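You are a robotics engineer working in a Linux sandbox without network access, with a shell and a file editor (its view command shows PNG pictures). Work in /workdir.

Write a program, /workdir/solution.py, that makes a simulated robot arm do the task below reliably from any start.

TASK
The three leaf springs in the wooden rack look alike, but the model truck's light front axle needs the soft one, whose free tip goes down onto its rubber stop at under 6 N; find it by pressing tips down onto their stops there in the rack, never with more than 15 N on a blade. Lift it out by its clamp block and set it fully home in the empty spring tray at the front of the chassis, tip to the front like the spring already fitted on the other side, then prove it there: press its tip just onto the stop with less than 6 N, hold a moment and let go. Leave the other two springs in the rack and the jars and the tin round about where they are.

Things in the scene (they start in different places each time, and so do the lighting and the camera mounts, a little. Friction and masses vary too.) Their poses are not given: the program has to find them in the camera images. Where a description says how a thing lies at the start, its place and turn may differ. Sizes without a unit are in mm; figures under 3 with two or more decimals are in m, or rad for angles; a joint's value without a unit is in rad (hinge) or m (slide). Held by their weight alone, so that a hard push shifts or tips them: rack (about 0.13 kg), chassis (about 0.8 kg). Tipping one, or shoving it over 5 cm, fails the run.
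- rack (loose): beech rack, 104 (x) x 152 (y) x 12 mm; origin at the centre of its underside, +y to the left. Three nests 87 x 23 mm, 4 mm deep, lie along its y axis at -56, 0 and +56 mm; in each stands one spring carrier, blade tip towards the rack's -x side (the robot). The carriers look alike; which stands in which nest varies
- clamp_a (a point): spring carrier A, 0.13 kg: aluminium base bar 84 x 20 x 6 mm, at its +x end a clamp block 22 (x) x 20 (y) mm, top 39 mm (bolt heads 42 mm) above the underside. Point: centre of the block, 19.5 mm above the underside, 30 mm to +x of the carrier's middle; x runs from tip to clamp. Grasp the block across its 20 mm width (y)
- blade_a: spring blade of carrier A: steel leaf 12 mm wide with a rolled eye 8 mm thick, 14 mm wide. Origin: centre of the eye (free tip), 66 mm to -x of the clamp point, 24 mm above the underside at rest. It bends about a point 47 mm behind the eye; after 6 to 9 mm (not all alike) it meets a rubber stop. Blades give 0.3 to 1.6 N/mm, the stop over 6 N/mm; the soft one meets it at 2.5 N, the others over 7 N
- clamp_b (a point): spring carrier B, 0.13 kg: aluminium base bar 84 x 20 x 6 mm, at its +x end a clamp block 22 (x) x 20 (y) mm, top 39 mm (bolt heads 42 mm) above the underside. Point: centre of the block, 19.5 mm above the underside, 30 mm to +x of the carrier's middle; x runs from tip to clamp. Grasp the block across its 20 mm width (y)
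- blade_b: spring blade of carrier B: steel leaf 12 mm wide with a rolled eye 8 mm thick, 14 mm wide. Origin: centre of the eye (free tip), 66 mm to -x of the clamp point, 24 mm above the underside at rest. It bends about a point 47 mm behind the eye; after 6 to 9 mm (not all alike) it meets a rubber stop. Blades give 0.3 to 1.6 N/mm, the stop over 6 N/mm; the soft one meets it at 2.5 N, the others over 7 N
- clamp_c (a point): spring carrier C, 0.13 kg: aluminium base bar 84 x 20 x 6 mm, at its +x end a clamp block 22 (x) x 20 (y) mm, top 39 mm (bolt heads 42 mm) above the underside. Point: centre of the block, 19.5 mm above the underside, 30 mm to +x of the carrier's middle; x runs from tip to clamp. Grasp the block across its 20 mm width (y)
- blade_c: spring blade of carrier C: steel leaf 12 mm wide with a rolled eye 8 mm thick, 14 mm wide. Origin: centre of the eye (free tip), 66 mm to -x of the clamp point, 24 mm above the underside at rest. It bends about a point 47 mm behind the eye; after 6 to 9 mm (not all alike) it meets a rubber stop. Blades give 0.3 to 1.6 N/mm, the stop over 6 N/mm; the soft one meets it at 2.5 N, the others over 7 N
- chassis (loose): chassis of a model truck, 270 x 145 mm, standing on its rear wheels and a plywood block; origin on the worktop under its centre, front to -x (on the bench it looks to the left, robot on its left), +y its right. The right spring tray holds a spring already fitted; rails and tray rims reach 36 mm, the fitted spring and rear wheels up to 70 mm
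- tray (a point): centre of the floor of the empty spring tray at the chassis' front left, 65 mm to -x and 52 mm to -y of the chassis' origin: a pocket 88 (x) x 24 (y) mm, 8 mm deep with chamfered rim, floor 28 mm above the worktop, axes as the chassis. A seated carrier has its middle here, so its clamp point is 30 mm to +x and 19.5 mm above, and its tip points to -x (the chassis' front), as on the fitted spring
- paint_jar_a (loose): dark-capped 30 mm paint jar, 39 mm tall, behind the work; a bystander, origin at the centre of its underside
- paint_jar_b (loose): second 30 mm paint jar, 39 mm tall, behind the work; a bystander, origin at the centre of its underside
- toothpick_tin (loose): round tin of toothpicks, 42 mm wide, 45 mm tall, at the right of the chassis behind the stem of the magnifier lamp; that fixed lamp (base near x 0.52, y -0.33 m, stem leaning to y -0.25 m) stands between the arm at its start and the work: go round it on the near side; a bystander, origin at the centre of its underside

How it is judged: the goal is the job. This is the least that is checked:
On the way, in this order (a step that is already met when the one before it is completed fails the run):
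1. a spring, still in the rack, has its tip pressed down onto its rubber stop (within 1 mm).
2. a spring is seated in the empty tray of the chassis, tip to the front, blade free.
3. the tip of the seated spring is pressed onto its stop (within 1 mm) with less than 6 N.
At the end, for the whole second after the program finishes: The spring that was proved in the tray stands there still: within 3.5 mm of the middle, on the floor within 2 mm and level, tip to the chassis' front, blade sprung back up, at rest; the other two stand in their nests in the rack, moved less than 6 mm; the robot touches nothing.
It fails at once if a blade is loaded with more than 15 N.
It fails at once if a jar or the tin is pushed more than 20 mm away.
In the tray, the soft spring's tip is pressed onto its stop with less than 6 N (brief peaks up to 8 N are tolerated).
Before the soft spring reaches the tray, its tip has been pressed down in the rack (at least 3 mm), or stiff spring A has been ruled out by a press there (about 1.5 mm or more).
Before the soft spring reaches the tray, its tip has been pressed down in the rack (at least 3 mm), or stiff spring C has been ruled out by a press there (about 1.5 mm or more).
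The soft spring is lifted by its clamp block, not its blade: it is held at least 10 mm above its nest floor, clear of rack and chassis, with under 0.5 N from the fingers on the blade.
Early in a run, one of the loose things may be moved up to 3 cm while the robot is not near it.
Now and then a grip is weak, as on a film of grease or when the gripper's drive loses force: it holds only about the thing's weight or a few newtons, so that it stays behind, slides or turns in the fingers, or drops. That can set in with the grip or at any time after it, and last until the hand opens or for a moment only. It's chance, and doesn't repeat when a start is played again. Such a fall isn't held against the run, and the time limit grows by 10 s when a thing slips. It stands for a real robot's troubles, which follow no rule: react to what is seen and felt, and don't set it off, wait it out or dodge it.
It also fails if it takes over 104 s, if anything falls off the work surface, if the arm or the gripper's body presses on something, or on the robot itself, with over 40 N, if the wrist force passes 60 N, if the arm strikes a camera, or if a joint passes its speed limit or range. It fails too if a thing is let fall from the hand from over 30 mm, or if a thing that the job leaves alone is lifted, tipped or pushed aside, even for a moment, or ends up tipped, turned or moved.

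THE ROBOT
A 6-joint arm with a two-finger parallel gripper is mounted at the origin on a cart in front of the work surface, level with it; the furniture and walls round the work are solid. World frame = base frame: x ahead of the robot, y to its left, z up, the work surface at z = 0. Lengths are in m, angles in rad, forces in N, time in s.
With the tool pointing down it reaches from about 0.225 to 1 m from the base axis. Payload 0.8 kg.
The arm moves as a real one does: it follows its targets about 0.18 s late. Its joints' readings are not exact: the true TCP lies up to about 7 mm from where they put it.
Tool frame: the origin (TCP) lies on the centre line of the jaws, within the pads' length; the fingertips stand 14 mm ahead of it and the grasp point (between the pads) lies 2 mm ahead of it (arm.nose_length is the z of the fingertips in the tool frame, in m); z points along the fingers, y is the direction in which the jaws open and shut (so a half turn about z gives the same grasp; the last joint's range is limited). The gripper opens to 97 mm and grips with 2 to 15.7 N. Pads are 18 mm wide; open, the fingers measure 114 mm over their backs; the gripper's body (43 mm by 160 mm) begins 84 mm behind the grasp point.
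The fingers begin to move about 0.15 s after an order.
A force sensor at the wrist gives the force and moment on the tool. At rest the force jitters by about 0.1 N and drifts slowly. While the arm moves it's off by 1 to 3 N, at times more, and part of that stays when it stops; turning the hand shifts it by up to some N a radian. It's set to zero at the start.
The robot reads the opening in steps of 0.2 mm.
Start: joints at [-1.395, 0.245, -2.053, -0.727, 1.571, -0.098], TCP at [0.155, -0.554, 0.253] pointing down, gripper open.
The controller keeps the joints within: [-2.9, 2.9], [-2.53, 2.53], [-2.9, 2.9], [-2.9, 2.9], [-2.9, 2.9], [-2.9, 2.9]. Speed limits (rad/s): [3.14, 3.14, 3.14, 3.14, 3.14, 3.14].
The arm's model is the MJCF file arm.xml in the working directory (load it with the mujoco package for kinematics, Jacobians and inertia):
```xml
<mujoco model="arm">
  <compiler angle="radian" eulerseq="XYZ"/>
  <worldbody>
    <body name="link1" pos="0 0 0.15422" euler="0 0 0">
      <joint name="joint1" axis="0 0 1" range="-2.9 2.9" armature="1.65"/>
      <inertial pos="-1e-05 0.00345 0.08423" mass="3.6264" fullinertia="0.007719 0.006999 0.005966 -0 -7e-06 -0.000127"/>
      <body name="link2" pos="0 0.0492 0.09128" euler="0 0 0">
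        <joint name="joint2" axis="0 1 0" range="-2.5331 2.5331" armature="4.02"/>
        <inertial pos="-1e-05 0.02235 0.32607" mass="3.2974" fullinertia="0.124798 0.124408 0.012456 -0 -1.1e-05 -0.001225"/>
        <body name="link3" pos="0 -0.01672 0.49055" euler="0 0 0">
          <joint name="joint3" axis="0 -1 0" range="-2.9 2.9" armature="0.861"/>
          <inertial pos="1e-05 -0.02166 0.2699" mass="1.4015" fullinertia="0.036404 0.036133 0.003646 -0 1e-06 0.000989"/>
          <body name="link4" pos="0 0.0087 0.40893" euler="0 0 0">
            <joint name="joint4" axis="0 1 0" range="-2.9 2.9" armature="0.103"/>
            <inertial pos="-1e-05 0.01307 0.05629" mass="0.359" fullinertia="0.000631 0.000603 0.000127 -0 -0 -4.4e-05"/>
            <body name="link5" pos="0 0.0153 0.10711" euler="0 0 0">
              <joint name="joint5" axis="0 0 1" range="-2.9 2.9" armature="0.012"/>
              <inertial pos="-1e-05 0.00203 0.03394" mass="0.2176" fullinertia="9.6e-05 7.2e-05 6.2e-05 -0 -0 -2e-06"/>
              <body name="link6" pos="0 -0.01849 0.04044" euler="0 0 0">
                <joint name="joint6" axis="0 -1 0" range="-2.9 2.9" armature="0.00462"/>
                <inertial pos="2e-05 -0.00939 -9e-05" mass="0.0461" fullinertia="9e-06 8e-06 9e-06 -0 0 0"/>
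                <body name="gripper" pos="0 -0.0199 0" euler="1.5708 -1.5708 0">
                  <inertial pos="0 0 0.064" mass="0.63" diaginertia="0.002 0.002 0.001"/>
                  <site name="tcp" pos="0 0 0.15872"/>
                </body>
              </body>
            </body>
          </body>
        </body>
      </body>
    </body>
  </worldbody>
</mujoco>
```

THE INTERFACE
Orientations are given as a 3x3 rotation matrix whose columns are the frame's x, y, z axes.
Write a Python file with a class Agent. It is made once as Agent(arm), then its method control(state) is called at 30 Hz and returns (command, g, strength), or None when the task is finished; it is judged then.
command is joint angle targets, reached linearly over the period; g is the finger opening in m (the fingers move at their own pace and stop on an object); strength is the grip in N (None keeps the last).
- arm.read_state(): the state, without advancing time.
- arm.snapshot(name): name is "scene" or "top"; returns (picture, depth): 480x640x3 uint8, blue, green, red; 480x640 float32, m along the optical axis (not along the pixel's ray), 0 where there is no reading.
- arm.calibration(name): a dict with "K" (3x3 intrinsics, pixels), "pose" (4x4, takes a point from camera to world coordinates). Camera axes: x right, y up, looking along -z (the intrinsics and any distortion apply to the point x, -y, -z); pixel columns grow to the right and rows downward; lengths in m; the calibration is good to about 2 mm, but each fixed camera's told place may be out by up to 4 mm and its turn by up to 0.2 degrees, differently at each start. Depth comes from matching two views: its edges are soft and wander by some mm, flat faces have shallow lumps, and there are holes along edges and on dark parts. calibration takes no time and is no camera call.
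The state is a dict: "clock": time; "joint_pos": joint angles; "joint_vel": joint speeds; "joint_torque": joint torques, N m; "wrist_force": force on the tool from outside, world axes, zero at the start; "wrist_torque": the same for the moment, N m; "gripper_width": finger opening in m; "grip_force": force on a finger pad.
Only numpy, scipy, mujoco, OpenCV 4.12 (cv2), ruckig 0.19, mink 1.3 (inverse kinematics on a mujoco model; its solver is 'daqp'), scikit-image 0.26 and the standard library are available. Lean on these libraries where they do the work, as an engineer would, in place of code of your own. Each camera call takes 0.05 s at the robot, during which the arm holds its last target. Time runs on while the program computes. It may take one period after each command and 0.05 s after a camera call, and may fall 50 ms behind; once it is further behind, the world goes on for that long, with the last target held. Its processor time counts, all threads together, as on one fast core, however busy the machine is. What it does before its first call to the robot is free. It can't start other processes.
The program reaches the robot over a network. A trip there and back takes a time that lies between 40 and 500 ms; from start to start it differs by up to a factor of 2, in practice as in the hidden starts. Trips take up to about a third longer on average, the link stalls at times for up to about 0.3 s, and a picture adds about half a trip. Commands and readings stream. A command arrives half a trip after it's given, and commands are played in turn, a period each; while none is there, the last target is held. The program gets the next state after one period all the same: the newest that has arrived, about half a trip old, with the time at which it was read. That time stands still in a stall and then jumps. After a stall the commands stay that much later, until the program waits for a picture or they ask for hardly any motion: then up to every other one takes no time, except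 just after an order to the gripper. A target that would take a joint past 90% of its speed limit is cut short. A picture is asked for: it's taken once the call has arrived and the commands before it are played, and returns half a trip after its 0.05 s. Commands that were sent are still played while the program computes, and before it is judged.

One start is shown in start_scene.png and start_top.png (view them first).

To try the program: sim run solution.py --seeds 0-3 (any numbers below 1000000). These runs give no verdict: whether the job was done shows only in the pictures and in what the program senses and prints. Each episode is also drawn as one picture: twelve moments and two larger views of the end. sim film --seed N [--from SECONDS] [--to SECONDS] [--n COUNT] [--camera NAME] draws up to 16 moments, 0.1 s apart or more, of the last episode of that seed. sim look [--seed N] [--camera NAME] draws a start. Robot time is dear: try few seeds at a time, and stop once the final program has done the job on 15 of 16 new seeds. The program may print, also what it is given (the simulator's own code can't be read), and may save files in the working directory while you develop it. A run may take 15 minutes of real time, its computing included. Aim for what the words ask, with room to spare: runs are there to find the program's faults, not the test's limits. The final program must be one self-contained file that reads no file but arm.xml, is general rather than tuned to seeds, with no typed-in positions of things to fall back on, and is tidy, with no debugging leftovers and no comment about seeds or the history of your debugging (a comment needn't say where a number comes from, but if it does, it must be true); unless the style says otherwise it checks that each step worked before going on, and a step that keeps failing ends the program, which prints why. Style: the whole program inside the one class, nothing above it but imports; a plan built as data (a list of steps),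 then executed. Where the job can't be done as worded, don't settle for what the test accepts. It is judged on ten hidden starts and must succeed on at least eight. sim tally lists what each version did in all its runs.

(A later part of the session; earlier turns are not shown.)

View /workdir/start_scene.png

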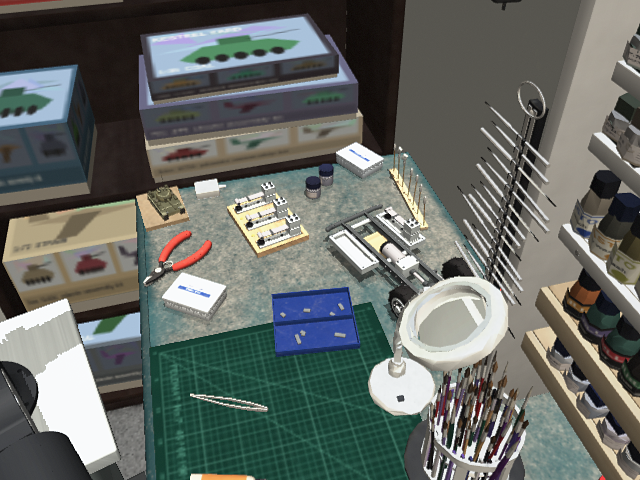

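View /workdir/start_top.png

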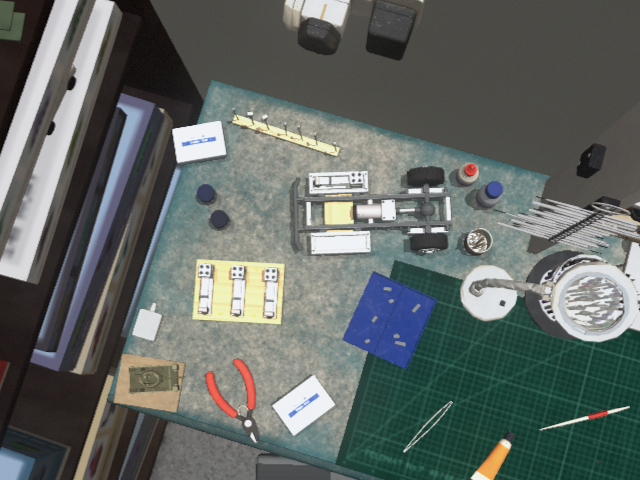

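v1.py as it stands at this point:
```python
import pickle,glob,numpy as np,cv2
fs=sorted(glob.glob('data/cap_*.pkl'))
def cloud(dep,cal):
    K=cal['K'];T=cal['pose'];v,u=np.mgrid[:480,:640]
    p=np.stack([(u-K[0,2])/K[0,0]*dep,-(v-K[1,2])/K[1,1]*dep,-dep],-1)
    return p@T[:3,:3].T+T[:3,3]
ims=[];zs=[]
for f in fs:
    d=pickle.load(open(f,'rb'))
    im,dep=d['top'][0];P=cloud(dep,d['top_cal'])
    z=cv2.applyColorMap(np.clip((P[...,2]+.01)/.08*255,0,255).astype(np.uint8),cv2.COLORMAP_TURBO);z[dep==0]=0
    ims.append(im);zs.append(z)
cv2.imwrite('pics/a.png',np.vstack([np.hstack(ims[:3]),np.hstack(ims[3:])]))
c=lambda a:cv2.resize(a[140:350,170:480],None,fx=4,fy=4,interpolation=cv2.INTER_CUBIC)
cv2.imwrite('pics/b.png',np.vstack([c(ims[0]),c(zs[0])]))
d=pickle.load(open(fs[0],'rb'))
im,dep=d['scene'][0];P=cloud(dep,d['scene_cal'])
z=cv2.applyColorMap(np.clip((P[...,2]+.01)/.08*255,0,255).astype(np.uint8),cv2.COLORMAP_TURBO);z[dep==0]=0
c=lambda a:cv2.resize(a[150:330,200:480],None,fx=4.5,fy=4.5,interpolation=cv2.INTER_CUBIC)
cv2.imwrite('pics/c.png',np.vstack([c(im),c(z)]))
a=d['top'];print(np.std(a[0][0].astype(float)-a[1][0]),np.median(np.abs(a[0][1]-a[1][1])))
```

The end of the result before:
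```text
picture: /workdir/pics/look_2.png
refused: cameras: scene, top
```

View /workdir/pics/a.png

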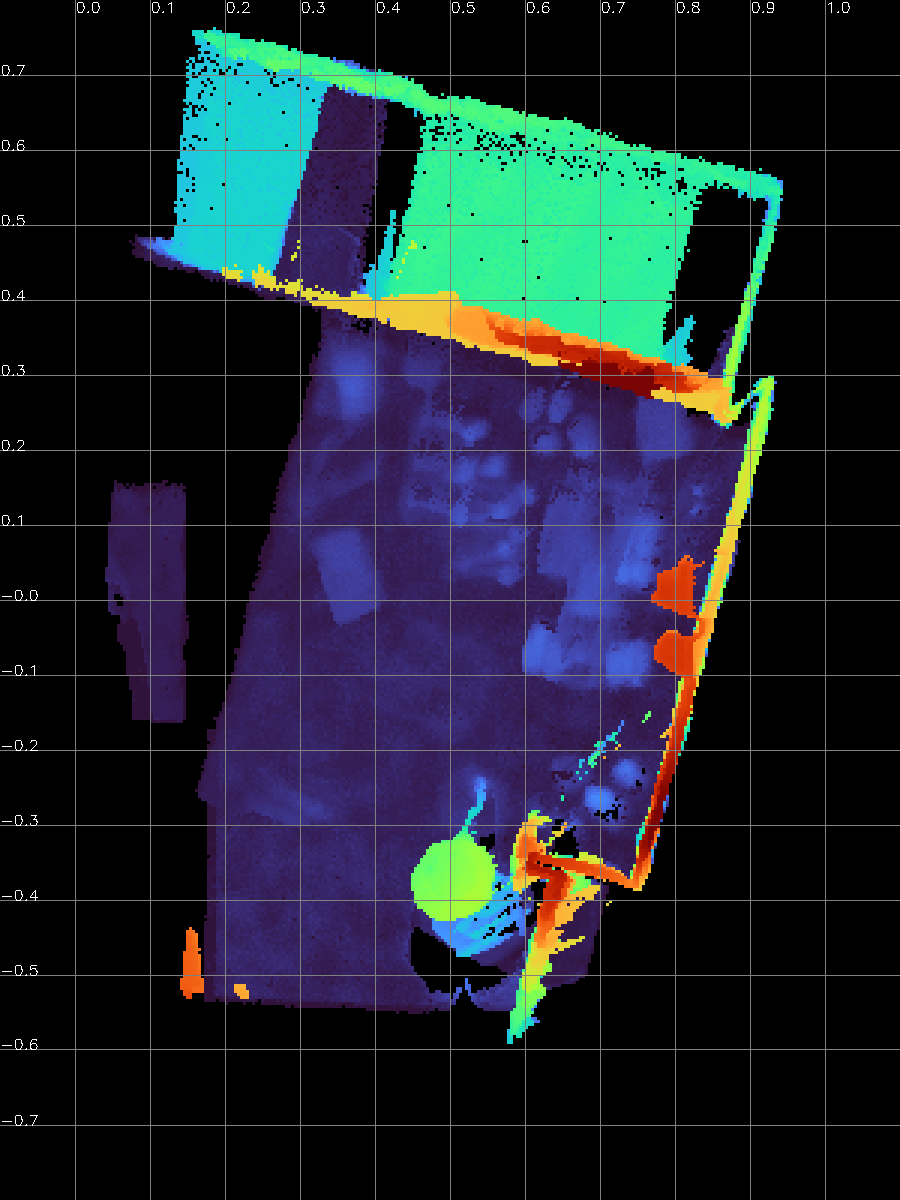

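```bash
cd /workdir; cat > t1.py <<'E'
import numpy as np, pickle, time, mujoco, mink
from scipy.spatial.transform import Rotation as Rot
class Agent:
    def __init__(s, arm):
        s.arm=arm
        s.m=mujoco.MjModel.from_xml_path('arm.xml'); s.cfg=mink.Configuration(s.m); s.d=mujoco.MjData(s.m)
        s.task=mink.FrameTask('tcp','site',1.,1.)
        s.st=arm.read_state(); s.q=s.st['joint_pos'].copy(); s.cfg.update(s.q)
        s.p,R=s.fk(s.q); print(s.p,R); s.yaw=np.arctan2(R[1,0],R[0,0]); s.g=0.
        s.log=[];s.pics=[];s.gen=s.run()
    def fk(s,q):
        s.d.qpos[:]=q; mujoco.mj_kinematics(s.m,s.d); return s.d.site_xpos[0].copy(),s.d.site_xmat[0].reshape(3,3).copy()
    def ik(s,p,yaw):
        c,n=np.cos(yaw),np.sin(yaw);R=np.array([[c,n,0],[n,-c,0],[0,0,-1.]])
        s.task.set_target(mink.SE3.from_rotation_and_translation(mink.SO3.from_matrix(R),p))
        for i in range(2): s.cfg.integrate_inplace(mink.solve_ik(s.cfg,[s.task],1.,'daqp',damping=1e-8,limits=[]),1.)
        s.q=s.cfg.q.copy();s.p=p;s.yaw=yaw
    def mv(s,p,yaw,T,lin=False):
        p0,y0=s.p.copy(),s.yaw;n=int(T*30)
        for i in range(1,n+1):
            u=i/n
            if not lin:u=u**3*(10-15*u+6*u*u)
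            s.ik(p0+u*(np.array(p)-p0),y0+u*(yaw-y0)); yield
    def wait(s,T):
        for i in range(int(T*30)): yield
    def snap(s):
        yield from s.wait(.7)
        s.pics.append(dict(top=s.arm.snapshot('top'),scene=s.arm.snapshot('scene'),st=s.arm.read_state(),p=s.p,yaw=s.yaw)); print(s.q)
    def run(s):
        y0=np.round(s.yaw/np.pi)*np.pi
        yield from s.mv([.38,-.08,.22],y0,2.2)
        yield from s.snap()
        yield from s.mv([.5,.12,.09],y0,1.6)
        yield from s.snap()
        yield from s.mv([.5,.12,.08],y0,2,True)
        yield from s.wait(1)
        yield from s.mv([.5,.12,.07],y0,1,True)
        yield from s.wait(1)
        yield from s.mv([.5,.12,.09],y0,1,True)
        yield from s.wait(1)
        for k in range(4):
            yield from s.mv([.5,.12,.088-.002*k],y0,.2)
            yield from s.wait(.8)
        s.g=.04
        yield from s.snap()
        yield from s.mv([.63,.06,.11],y0-np.pi/2,2)
        yield from s.snap()
        s.g=0
        yield from s.snap()
        pickle.dump(dict(log=s.log,pics=s.pics,cal={c:s.arm.calibration(c) for c in('top','scene')}),open('data/t1_%d.pkl'%(time.time()*1000),'wb'))
    def control(s,st):
        s.st=st; s.log.append((st,s.p.copy(),s.fk(st['joint_pos'])[0],s.q.copy()))
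        try: next(s.gen)
        except StopIteration: return None
        return s.q,s.g,None
E
sim run t1.py --seeds 0-1; python -c "import matplotlib"
```

```text
seed 0: ran (23.79 s, 0.05 s of it while the program computed)
  peaks (forces smoothed over 0.04 s; joint_speed as a share of its limit): {'wrist_N': 0.45, 'joint_speed': 0.43}
  printed:
    [ 0.15537066 -0.55311683  0.25176096] [[ 2.70416199e-01 -9.62743455e-01 -3.46387755e-04]
     [-9.62741442e-01 -2.70416345e-01  1.97876974e-03]
     [-1.99871653e-03 -2.01609544e-04 -9.99997982e-01]]
    [-0.35345701 -0.04032735 -2.50413412 -0.89301171  1.57079288 -0.35346068]
    [ 0.1254823   0.50165437 -2.32249449 -1.25335207  1.57079268  0.12547863]
    [ 0.1254823   0.52296365 -2.32454963 -1.27671649  1.57079268  0.12547863]
    [ 0.00558584  0.58041478 -2.0110928  -1.02070758  1.57079635  1.5763785 ]
    [ 0.00558584  0.58041478 -2.0110928  -1.02070758  1.57079635  1.5763785 ]
seed 1: ran (24.13 s)
  peaks (forces smoothed over 0.04 s; joint_speed as a share of its limit): {'wrist_N': 0.45, 'joint_speed': 0.43}
  printed:
    [ 0.15538391 -0.55310153  0.2517357 ] [[ 2.70376505e-01 -9.62754603e-01 -3.45220342e-04]
     [-9.62752523e-01 -2.70376643e-01  2.01245418e-03]
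     [-2.03083904e-03 -2.11758572e-04 -9.99997915e-01]]
    [-0.35345701 -0.04032735 -2.50413412 -0.89301171  1.57079288 -0.35346068]
    [ 0.1254823   0.50165437 -2.32249449 -1.25335207  1.57079268  0.12547863]
    [ 0.1254823   0.52296365 -2.32454963 -1.27671649  1.57079268  0.12547863]
    [ 0.00558584  0.58041478 -2.0110928  -1.02070758  1.57079635  1.5763785 ]
    [ 0.00558584  0.58041478 -2.0110928  -1.02070758  1.57079635  1.5763785 ]
seed 0 drawn, picture: /workdir/pics/film_8_0.png
seed 1 drawn, picture: /workdir/pics/film_8_1.png
2 run
Traceback (most recent call last):
  File "<string>", line 1, in <module>
    import matplotlib
ModuleNotFoundError: No module named 'matplotlib'
```

```bash
cd /workdir; cat > u.py <<'E'
import numpy as np,cv2,pickle,glob
def proj(P,cal):
    T=cal['pose'];K=cal['K'];c=(np.asarray(P)-T[:3,3])@T[:3,:3]
    return np.stack([K[0,2]+K[0,0]*c[...,0]/-c[...,2],K[1,2]+K[1,1]*c[...,1]/c[...,2]],-1)
def plot(t,rows,fn,W=1800,h=230):
    im=np.full((h*len(rows),W,3),255,np.uint8);t=np.array(t)
    for r,(name,Y) in enumerate(rows):
        Y=np.array(Y).reshape(len(t),-1);lo,hi=Y.min(),Y.max()+1e-9
        X=(t-t[0])/(t[-1]-t[0])*(W-70)+60
        for s in np.arange(np.ceil(t[0]),t[-1],1):
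            x=int((s-t[0])/(t[-1]-t[0])*(W-70)+60);cv2.line(im,(x,r*h),(x,r*h+h),(225,225,225));cv2.putText(im,'%d'%s,(x,r*h+h-2),0,.35,0)
        for v in np.linspace(lo,hi,5):
            y=int(r*h+h-15-(v-lo)/(hi-lo)*(h-30));cv2.line(im,(60,y),(W,y),(225,225,225));cv2.putText(im,'%.2f'%v,(0,y),0,.4,0)
        for k in range(Y.shape[1]):
            cv2.polylines(im,[np.c_[X,r*h+h-15-(Y[:,k]-lo)/(hi-lo)*(h-30)].astype(np.int32)],0,[(0,0,220),(0,160,0),(220,0,0),(0,150,200),(200,0,200),(0,0,0)][k],1,16)
        cv2.putText(im,name,(70,r*h+15),0,.5,0)
    cv2.imwrite(fn,im)
E
cat > v3.py <<'E'
from u import *
fs=sorted(glob.glob('data/t1_*'))
d=pickle.load(open(fs[0],'rb'))
rows=[]
for c in('scene','top'):
    r=[]
    for p in d['pics'][:4]:
        uv=proj(p['p'],d['cal'][c]);im=cv2.getRectSubPix(p[c][0],(120,150),tuple(uv-[0,20]));im=cv2.resize(im,None,fx=4,fy=4,interpolation=2)
        cv2.circle(im,(240,380),3,(0,0,255));r.append(im)
    rows.append(np.hstack(r))
cv2.imwrite('pics/a.png',np.vstack(rows))
R=[]
for f in fs:
    L=pickle.load(open(f,'rb'))['log'][:680]
    t=[l[0]['clock'] for l in L]
    R+=[('F',[l[0]['wrist_force'] for l in L]),('M',[l[0]['wrist_torque'] for l in L]),('err',[np.clip((l[2]-l[1])*1e3,-3,3) for l in L])]
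    break
L2=pickle.load(open(fs[1],'rb'))['log']
R+=[('F2',[L2[min(i,len(L2)-1)][0]['wrist_force'] for i in range(len(L))]),('w',[l[0]['gripper_width']*1e3 for l in L])]
plot(t,R,'pics/b.png')
E
python v3.py
```

View /workdir/pics/a.png

View /workdir/pics/b.png

View /workdir/pics/film_8_0.png

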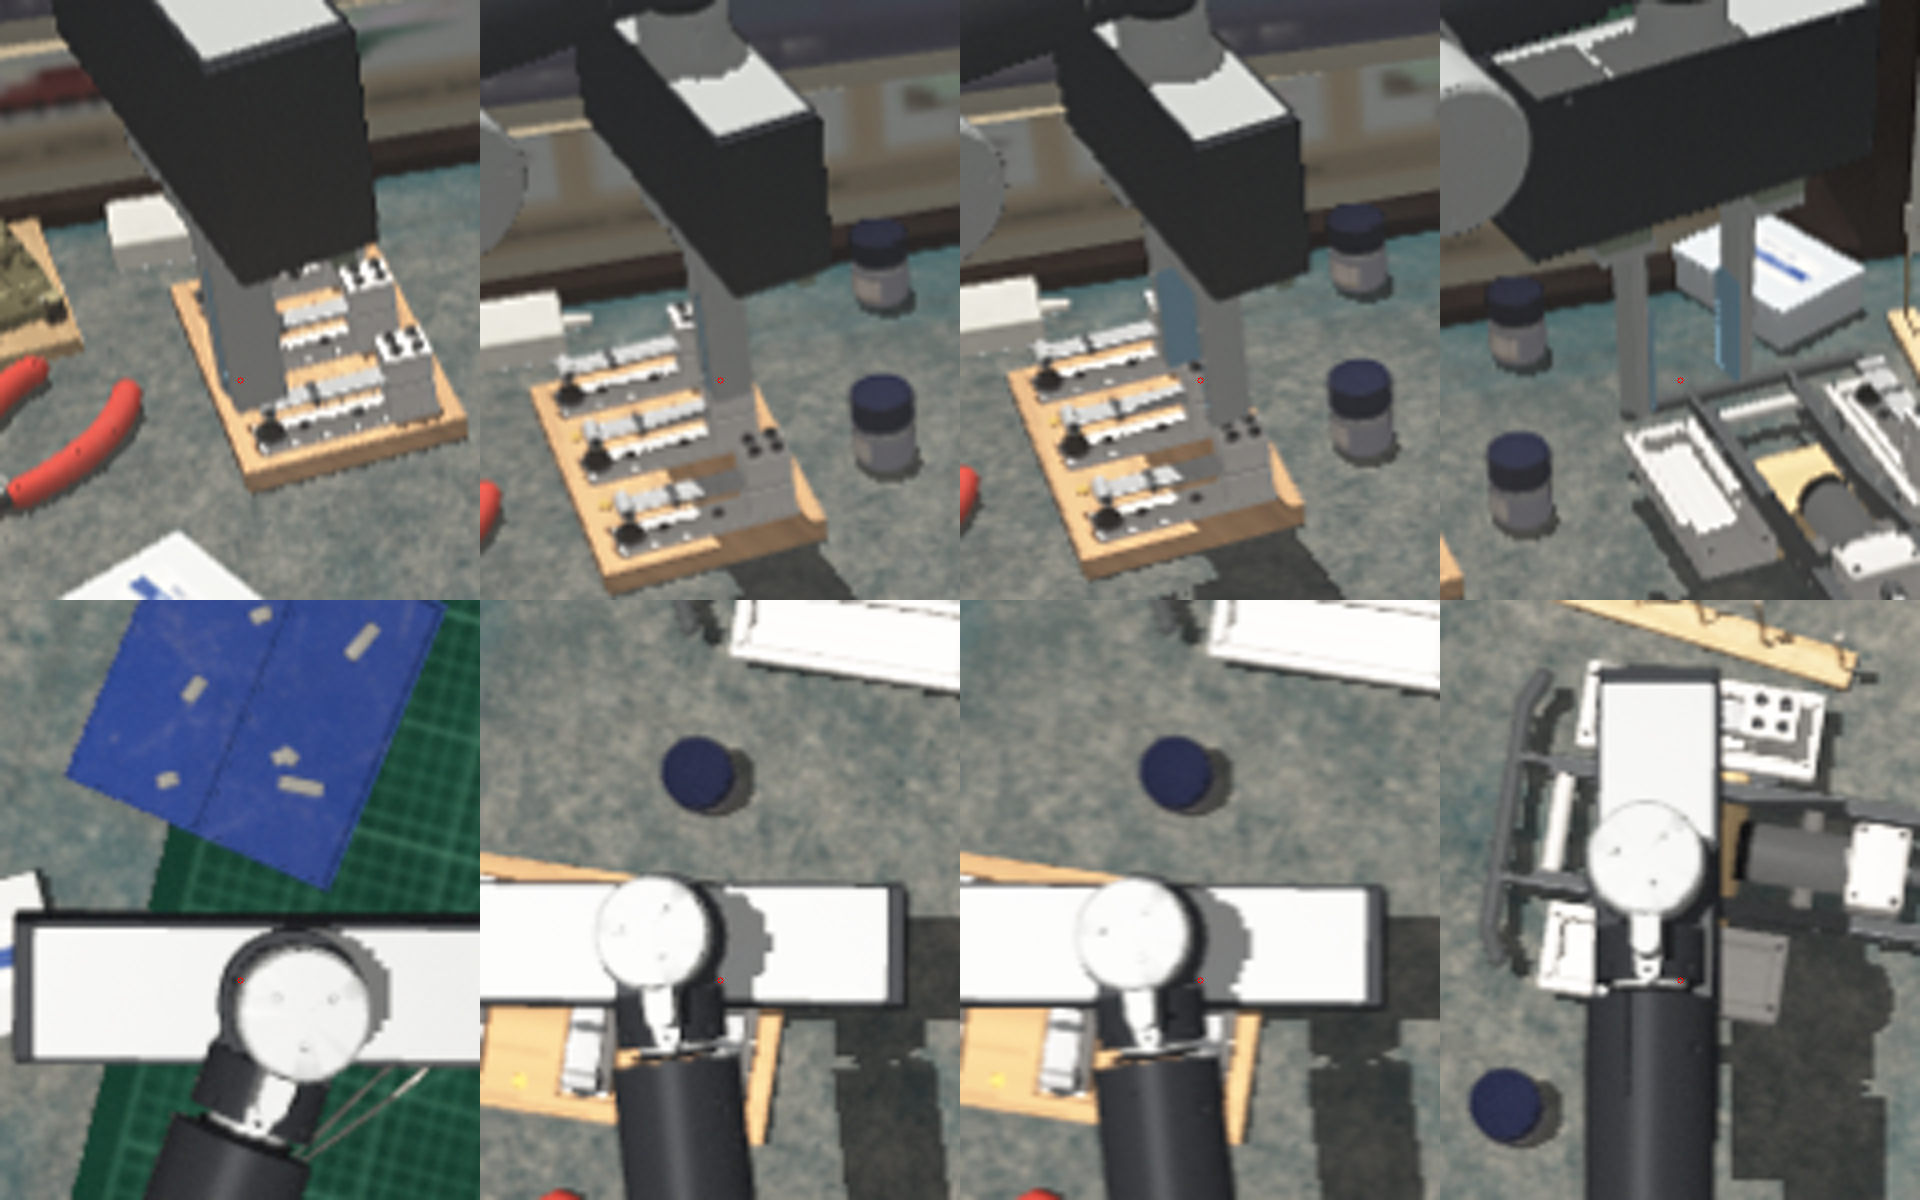

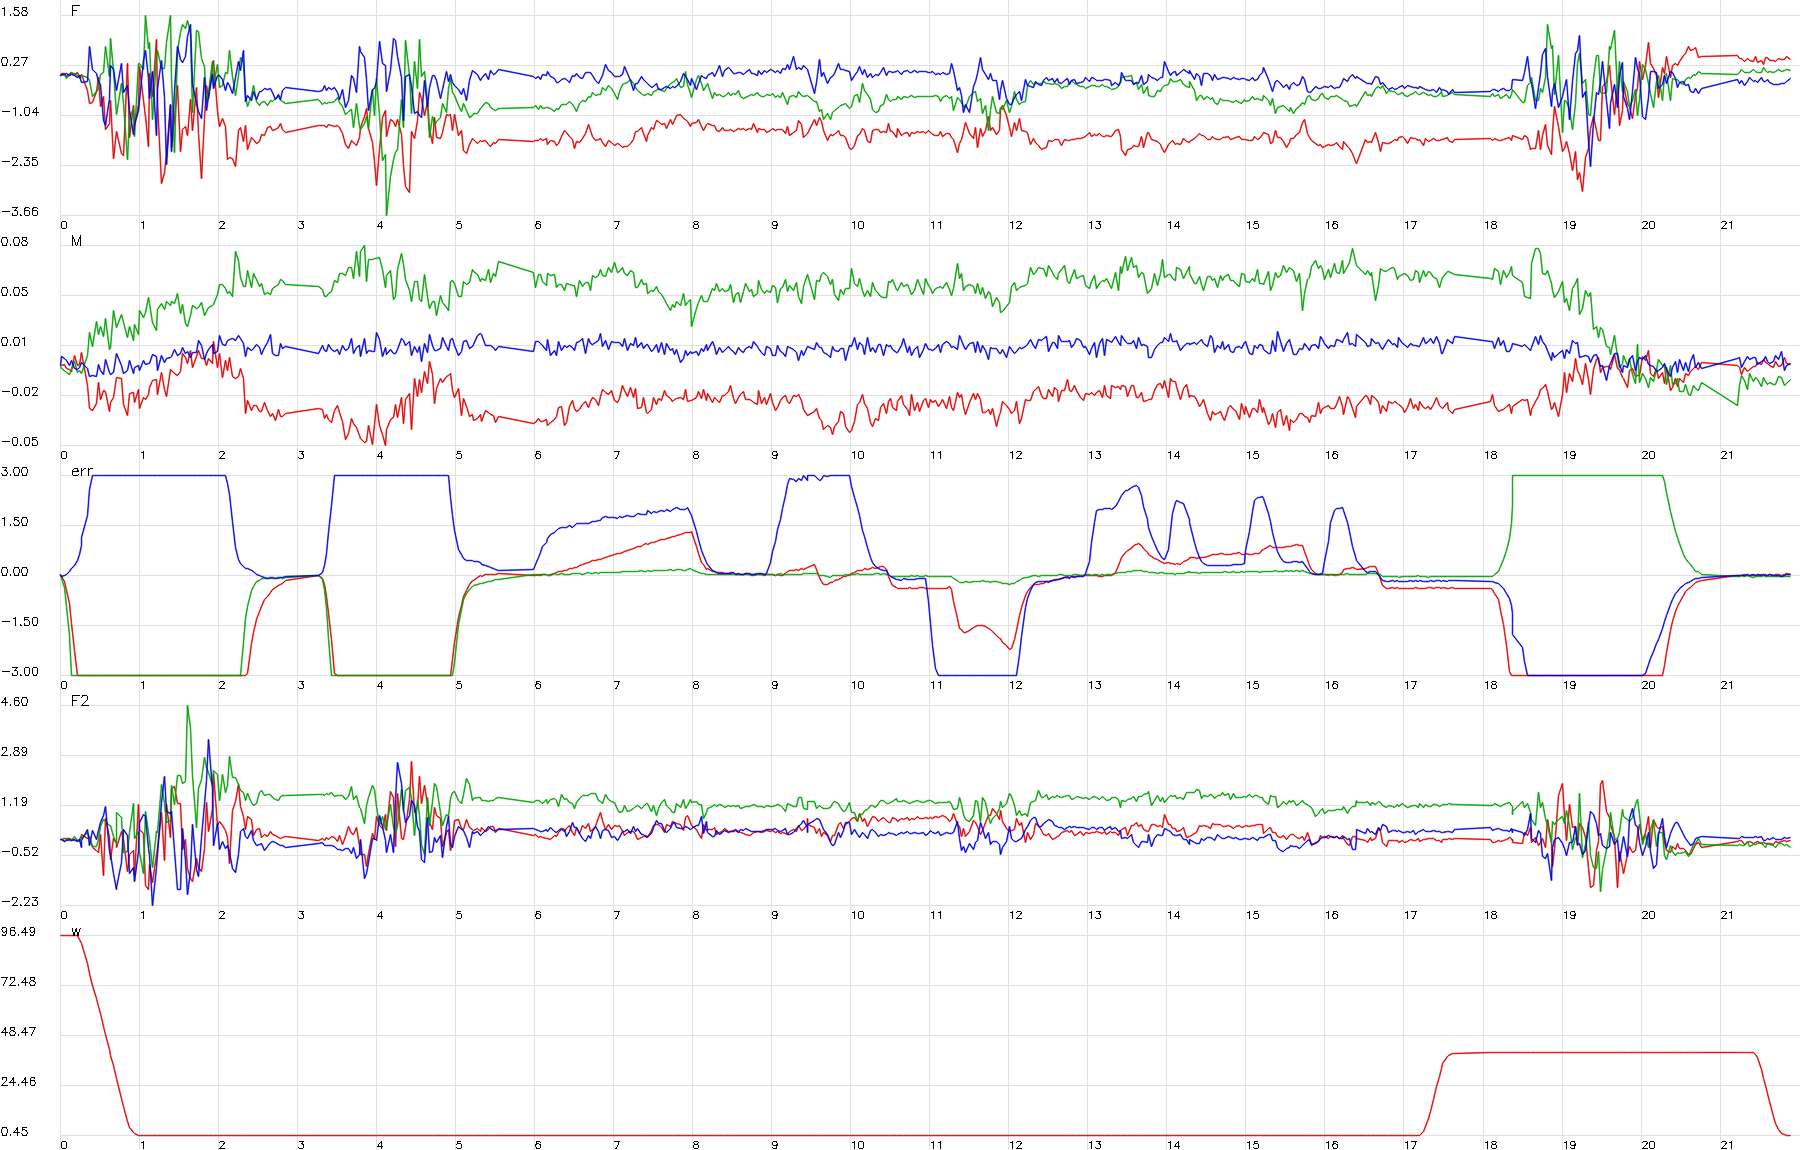

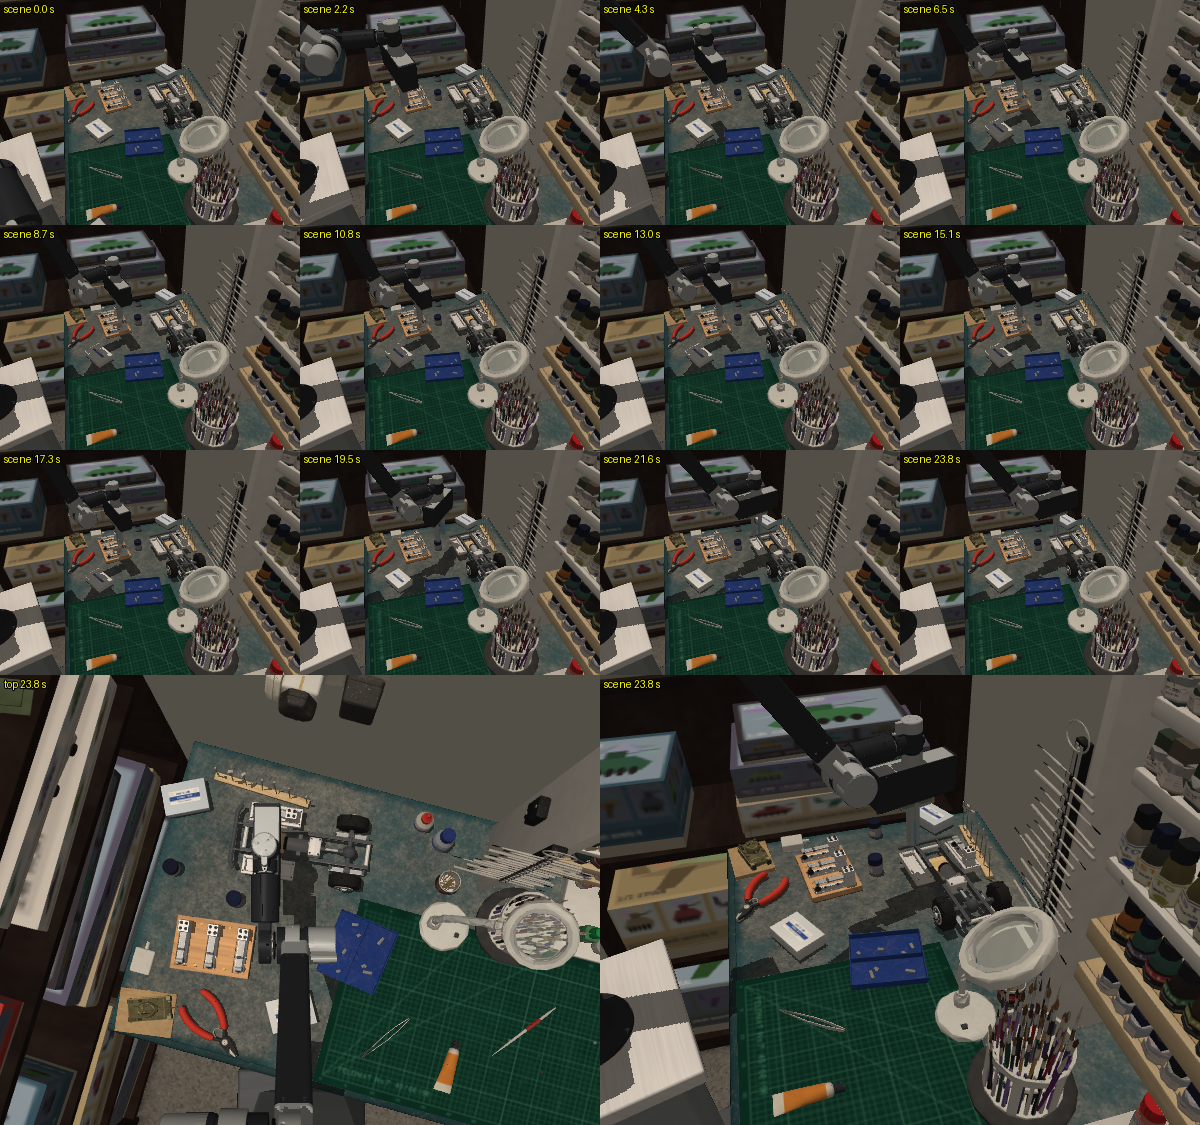

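```bash
cd /workdir; cat >> u.py <<'E'
def place(pose,P):
    c,s=np.cos(pose[2]),np.sin(pose[2]);P=np.asarray(P,float)
    return np.stack([pose[0]+c*P[...,0]-s*P[...,1],pose[1]+s*P[...,0]+c*P[...,1],P[...,2]],-1)
def ortho(im,cal,pose,z,hx,hy,res):
    X,Y=np.meshgrid(np.arange(-hx,hx+1e-9,res),np.arange(hy,-hy-1e-9,-res))
    uv=proj(place(pose,np.stack([X,Y,X*0+z],-1)),cal).astype(np.float32)
    return cv2.remap(im,uv[...,0],uv[...,1],cv2.INTER_CUBIC)
def grid(im,hx,hy,res,step=.01):
    im=im.copy()
    for x in np.arange(-round(hx/step),round(hx/step)+1)*step:
        u=int(round((x+hx)/res));im[::6,min(max(u,0),im.shape[1]-1)]=(0,0,255);cv2.putText(im,'%d'%round(x*1e3),(u,10),0,.35,(0,255,255))
    for y in np.arange(-round(hy/step),round(hy/step)+1)*step:
        u=int(round((hy-y)/res));im[min(max(u,0),im.shape[0]-1),::6]=(0,0,255);cv2.putText(im,'%d'%round(y*1e3),(0,u),0,.35,(0,255,255))
    return im
def cloud(dep,cal):
    K=cal['K'];T=cal['pose'];v,u=np.mgrid[:480,:640]
    p=np.stack([(u-K[0,2])/K[0,0]*dep,-(v-K[1,2])/K[1,1]*dep,-dep],-1)
    return p@T[:3,:3].T+T[:3,3]
def back(uv,z,cal):
    K=cal['K'];T=cal['pose'];uv=np.asarray(uv,float)
    r=np.stack([(uv[...,0]-K[0,2])/K[0,0],-(uv[...,1]-K[1,2])/K[1,1],-np.ones(uv.shape[:-1])],-1)@T[:3,:3].T
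    return T[:3,3]+r*((z-T[2,3])/r[...,2])[...,None]
E
cat > v4.py <<'E'
from u import *
fs=sorted(glob.glob('data/cap_*'))
seeds=[(272,207),(277,221),(270,202),(273,210),(263,240),(279,232)]
A=[];H=[];RA=[];RB=[]
for f,sd in zip(fs,seeds):
    d=pickle.load(open(f,'rb'));cal=d['top_cal'];im=np.mean([x[0] for x in d['top']],0).astype(np.uint8)
    m=(im.min(2)>150).astype(np.uint8);m=cv2.morphologyEx(m,cv2.MORPH_OPEN,np.ones((1,1)));n,l=cv2.connectedComponents(m,connectivity=4)
    v,u=np.nonzero(l==l[sd[1],sd[0]]);P=back(np.c_[u,v],.036,cal)[:,:2]
    (cx,cy),(w,h),a=cv2.minAreaRect((P*1e3).astype(np.float32));a=np.radians(a)
    if w<h:a+=np.pi/2
    a=(a+np.pi)%np.pi-np.pi;print(cx,cy,w,h,np.degrees(a))
    pose=[cx/1e3,cy/1e3,a];c=place(pose,[.065,.052,0]);pc=[c[0],c[1],a]
    A.append(ortho(im,cal,pc,.036,.16,.1,.00025));z=cloud(d['top'][0][1],cal)[...,2].astype(np.float32);z[d['top'][0][1]==0]=np.nan
    H.append(ortho(z,cal,pc,.036,.16,.1,.00025))
    f=im.astype(float);m=((f[...,2]-f[...,0])>45).astype(np.uint8);m=cv2.morphologyEx(m,cv2.MORPH_CLOSE,np.ones((3,3)));n,l,st,ce=cv2.connectedComponentsWithStats(m)
    k=1+np.argmax(st[1:,4]*(ce[1:,0]>170));v,u=np.nonzero(l==k);P=back(np.c_[u,v],.012,cal)[:,:2]
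    (cx,cy),(w,h),a=cv2.minAreaRect((P*1e3).astype(np.float32));a=(np.radians(a)+np.pi/4)%(np.pi/2)-np.pi/4;print('  rack',cx,cy,w,h,np.degrees(a))
    RA.append(grid(ortho(im,cal,[cx/1e3,cy/1e3,a],.049,.06,.08,.0002),.06,.08,.0002))
h=np.nanmedian(H,0)
cv2.imwrite('pics/a.png',np.vstack([grid(np.mean(A,0).astype(np.uint8),.16,.1,.00025),grid(cv2.applyColorMap(np.clip(h/.08*255,0,255).astype(np.uint8),cv2.COLORMAP_TURBO),.16,.1,.00025)]))
cv2.imwrite('pics/b.png',np.vstack([np.hstack(RA[:3]),np.hstack(RA[3:])]))
d=pickle.load(open(sorted(glob.glob('data/t1_*'))[0],'rb'))
r=[]
for p in d['pics'][:4]:
    r.append(grid(ortho(p['top'][0],d['cal']['top'],[*p['p'][:2],p['yaw']],p['p'][2]+.14,.04,.1,.00025),.04,.1,.00025))
    im,dep=p['top'];z=ortho(cloud(dep,d['cal']['top'])[...,2].astype(np.float32),d['cal']['top'],[*p['p'][:2],p['yaw']],p['p'][2]+.14,.04,.1,.001);print(np.median(z[35:55,35:45])-p['p'][2],np.median(z[145:165,35:45])-p['p'][2])
cv2.imwrite('pics/c.png',np.hstack(r))
E
python v4.py
```

View /workdir/pics/a.png

View /workdir/pics/b.png

View /workdir/pics/c.png

```text
653.3428955078125 82.36629486083984 102.28430938720703 39.848411560058594 -98.50179290771483
  rack 537.5425415039062 116.599609375 105.01806640625 153.6883087158203 8.0476713180542
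646.9705810546875 87.08213806152344 101.81465911865234 39.95125961303711 -98.34568786621095
  rack 496.1580810546875 176.68798828125 153.8047637939453 104.93599700927734 -8.13296508789063
650.7086181640625 75.55413055419922 101.08623504638672 37.70586013793945 -94.01656341552733
  rack 557.6532592773438 91.80620574951172 153.6202392578125 105.01663208007812 -10.551567077636722
652.2507934570312 77.9482421875 101.09730529785156 39.38226318359375 -93.31040954589841
  rack 482.2482604980469 139.21353149414062 153.95608520507812 105.37097930908203 -3.848754882812491
626.3988037109375 59.60160446166992 39.618194580078125 165.15396118164062 -87.65546345710753
  rack 526.0308837890625 123.04055786132812 152.55807495117188 104.17179107666016 -15.375762939453129
623.4003295898438 66.59327697753906 39.16376876831055 102.14514923095703 -89.11935484409331
  rack 500.60101318359375 120.73104858398438 152.67916870117188 104.54852294921875 -3.511482238769525
0.15985357642173767 0.15771576642990112
0.15525105953216553 0.15860778450965882
0.15405449497699739 0.15756355452537538
0.1628167772293091 0.21915964722633363
/workdir/v4.py:19: RuntimeWarning: All-NaN slice encountered
  h=np.nanmedian(H,0)
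/workdir/v4.py:20: RuntimeWarning: invalid value encountered in cast
  cv2.imwrite('pics/a.png',np.vstack([grid(np.mean(A,0).astype(np.uint8),.16,.1,.00025),grid(cv2.applyColorMap(np.clip(h/.08*255,0,255).astype(np.uint8),cv2.COLORMAP_TURBO),.16,.1,.00025)]))
```

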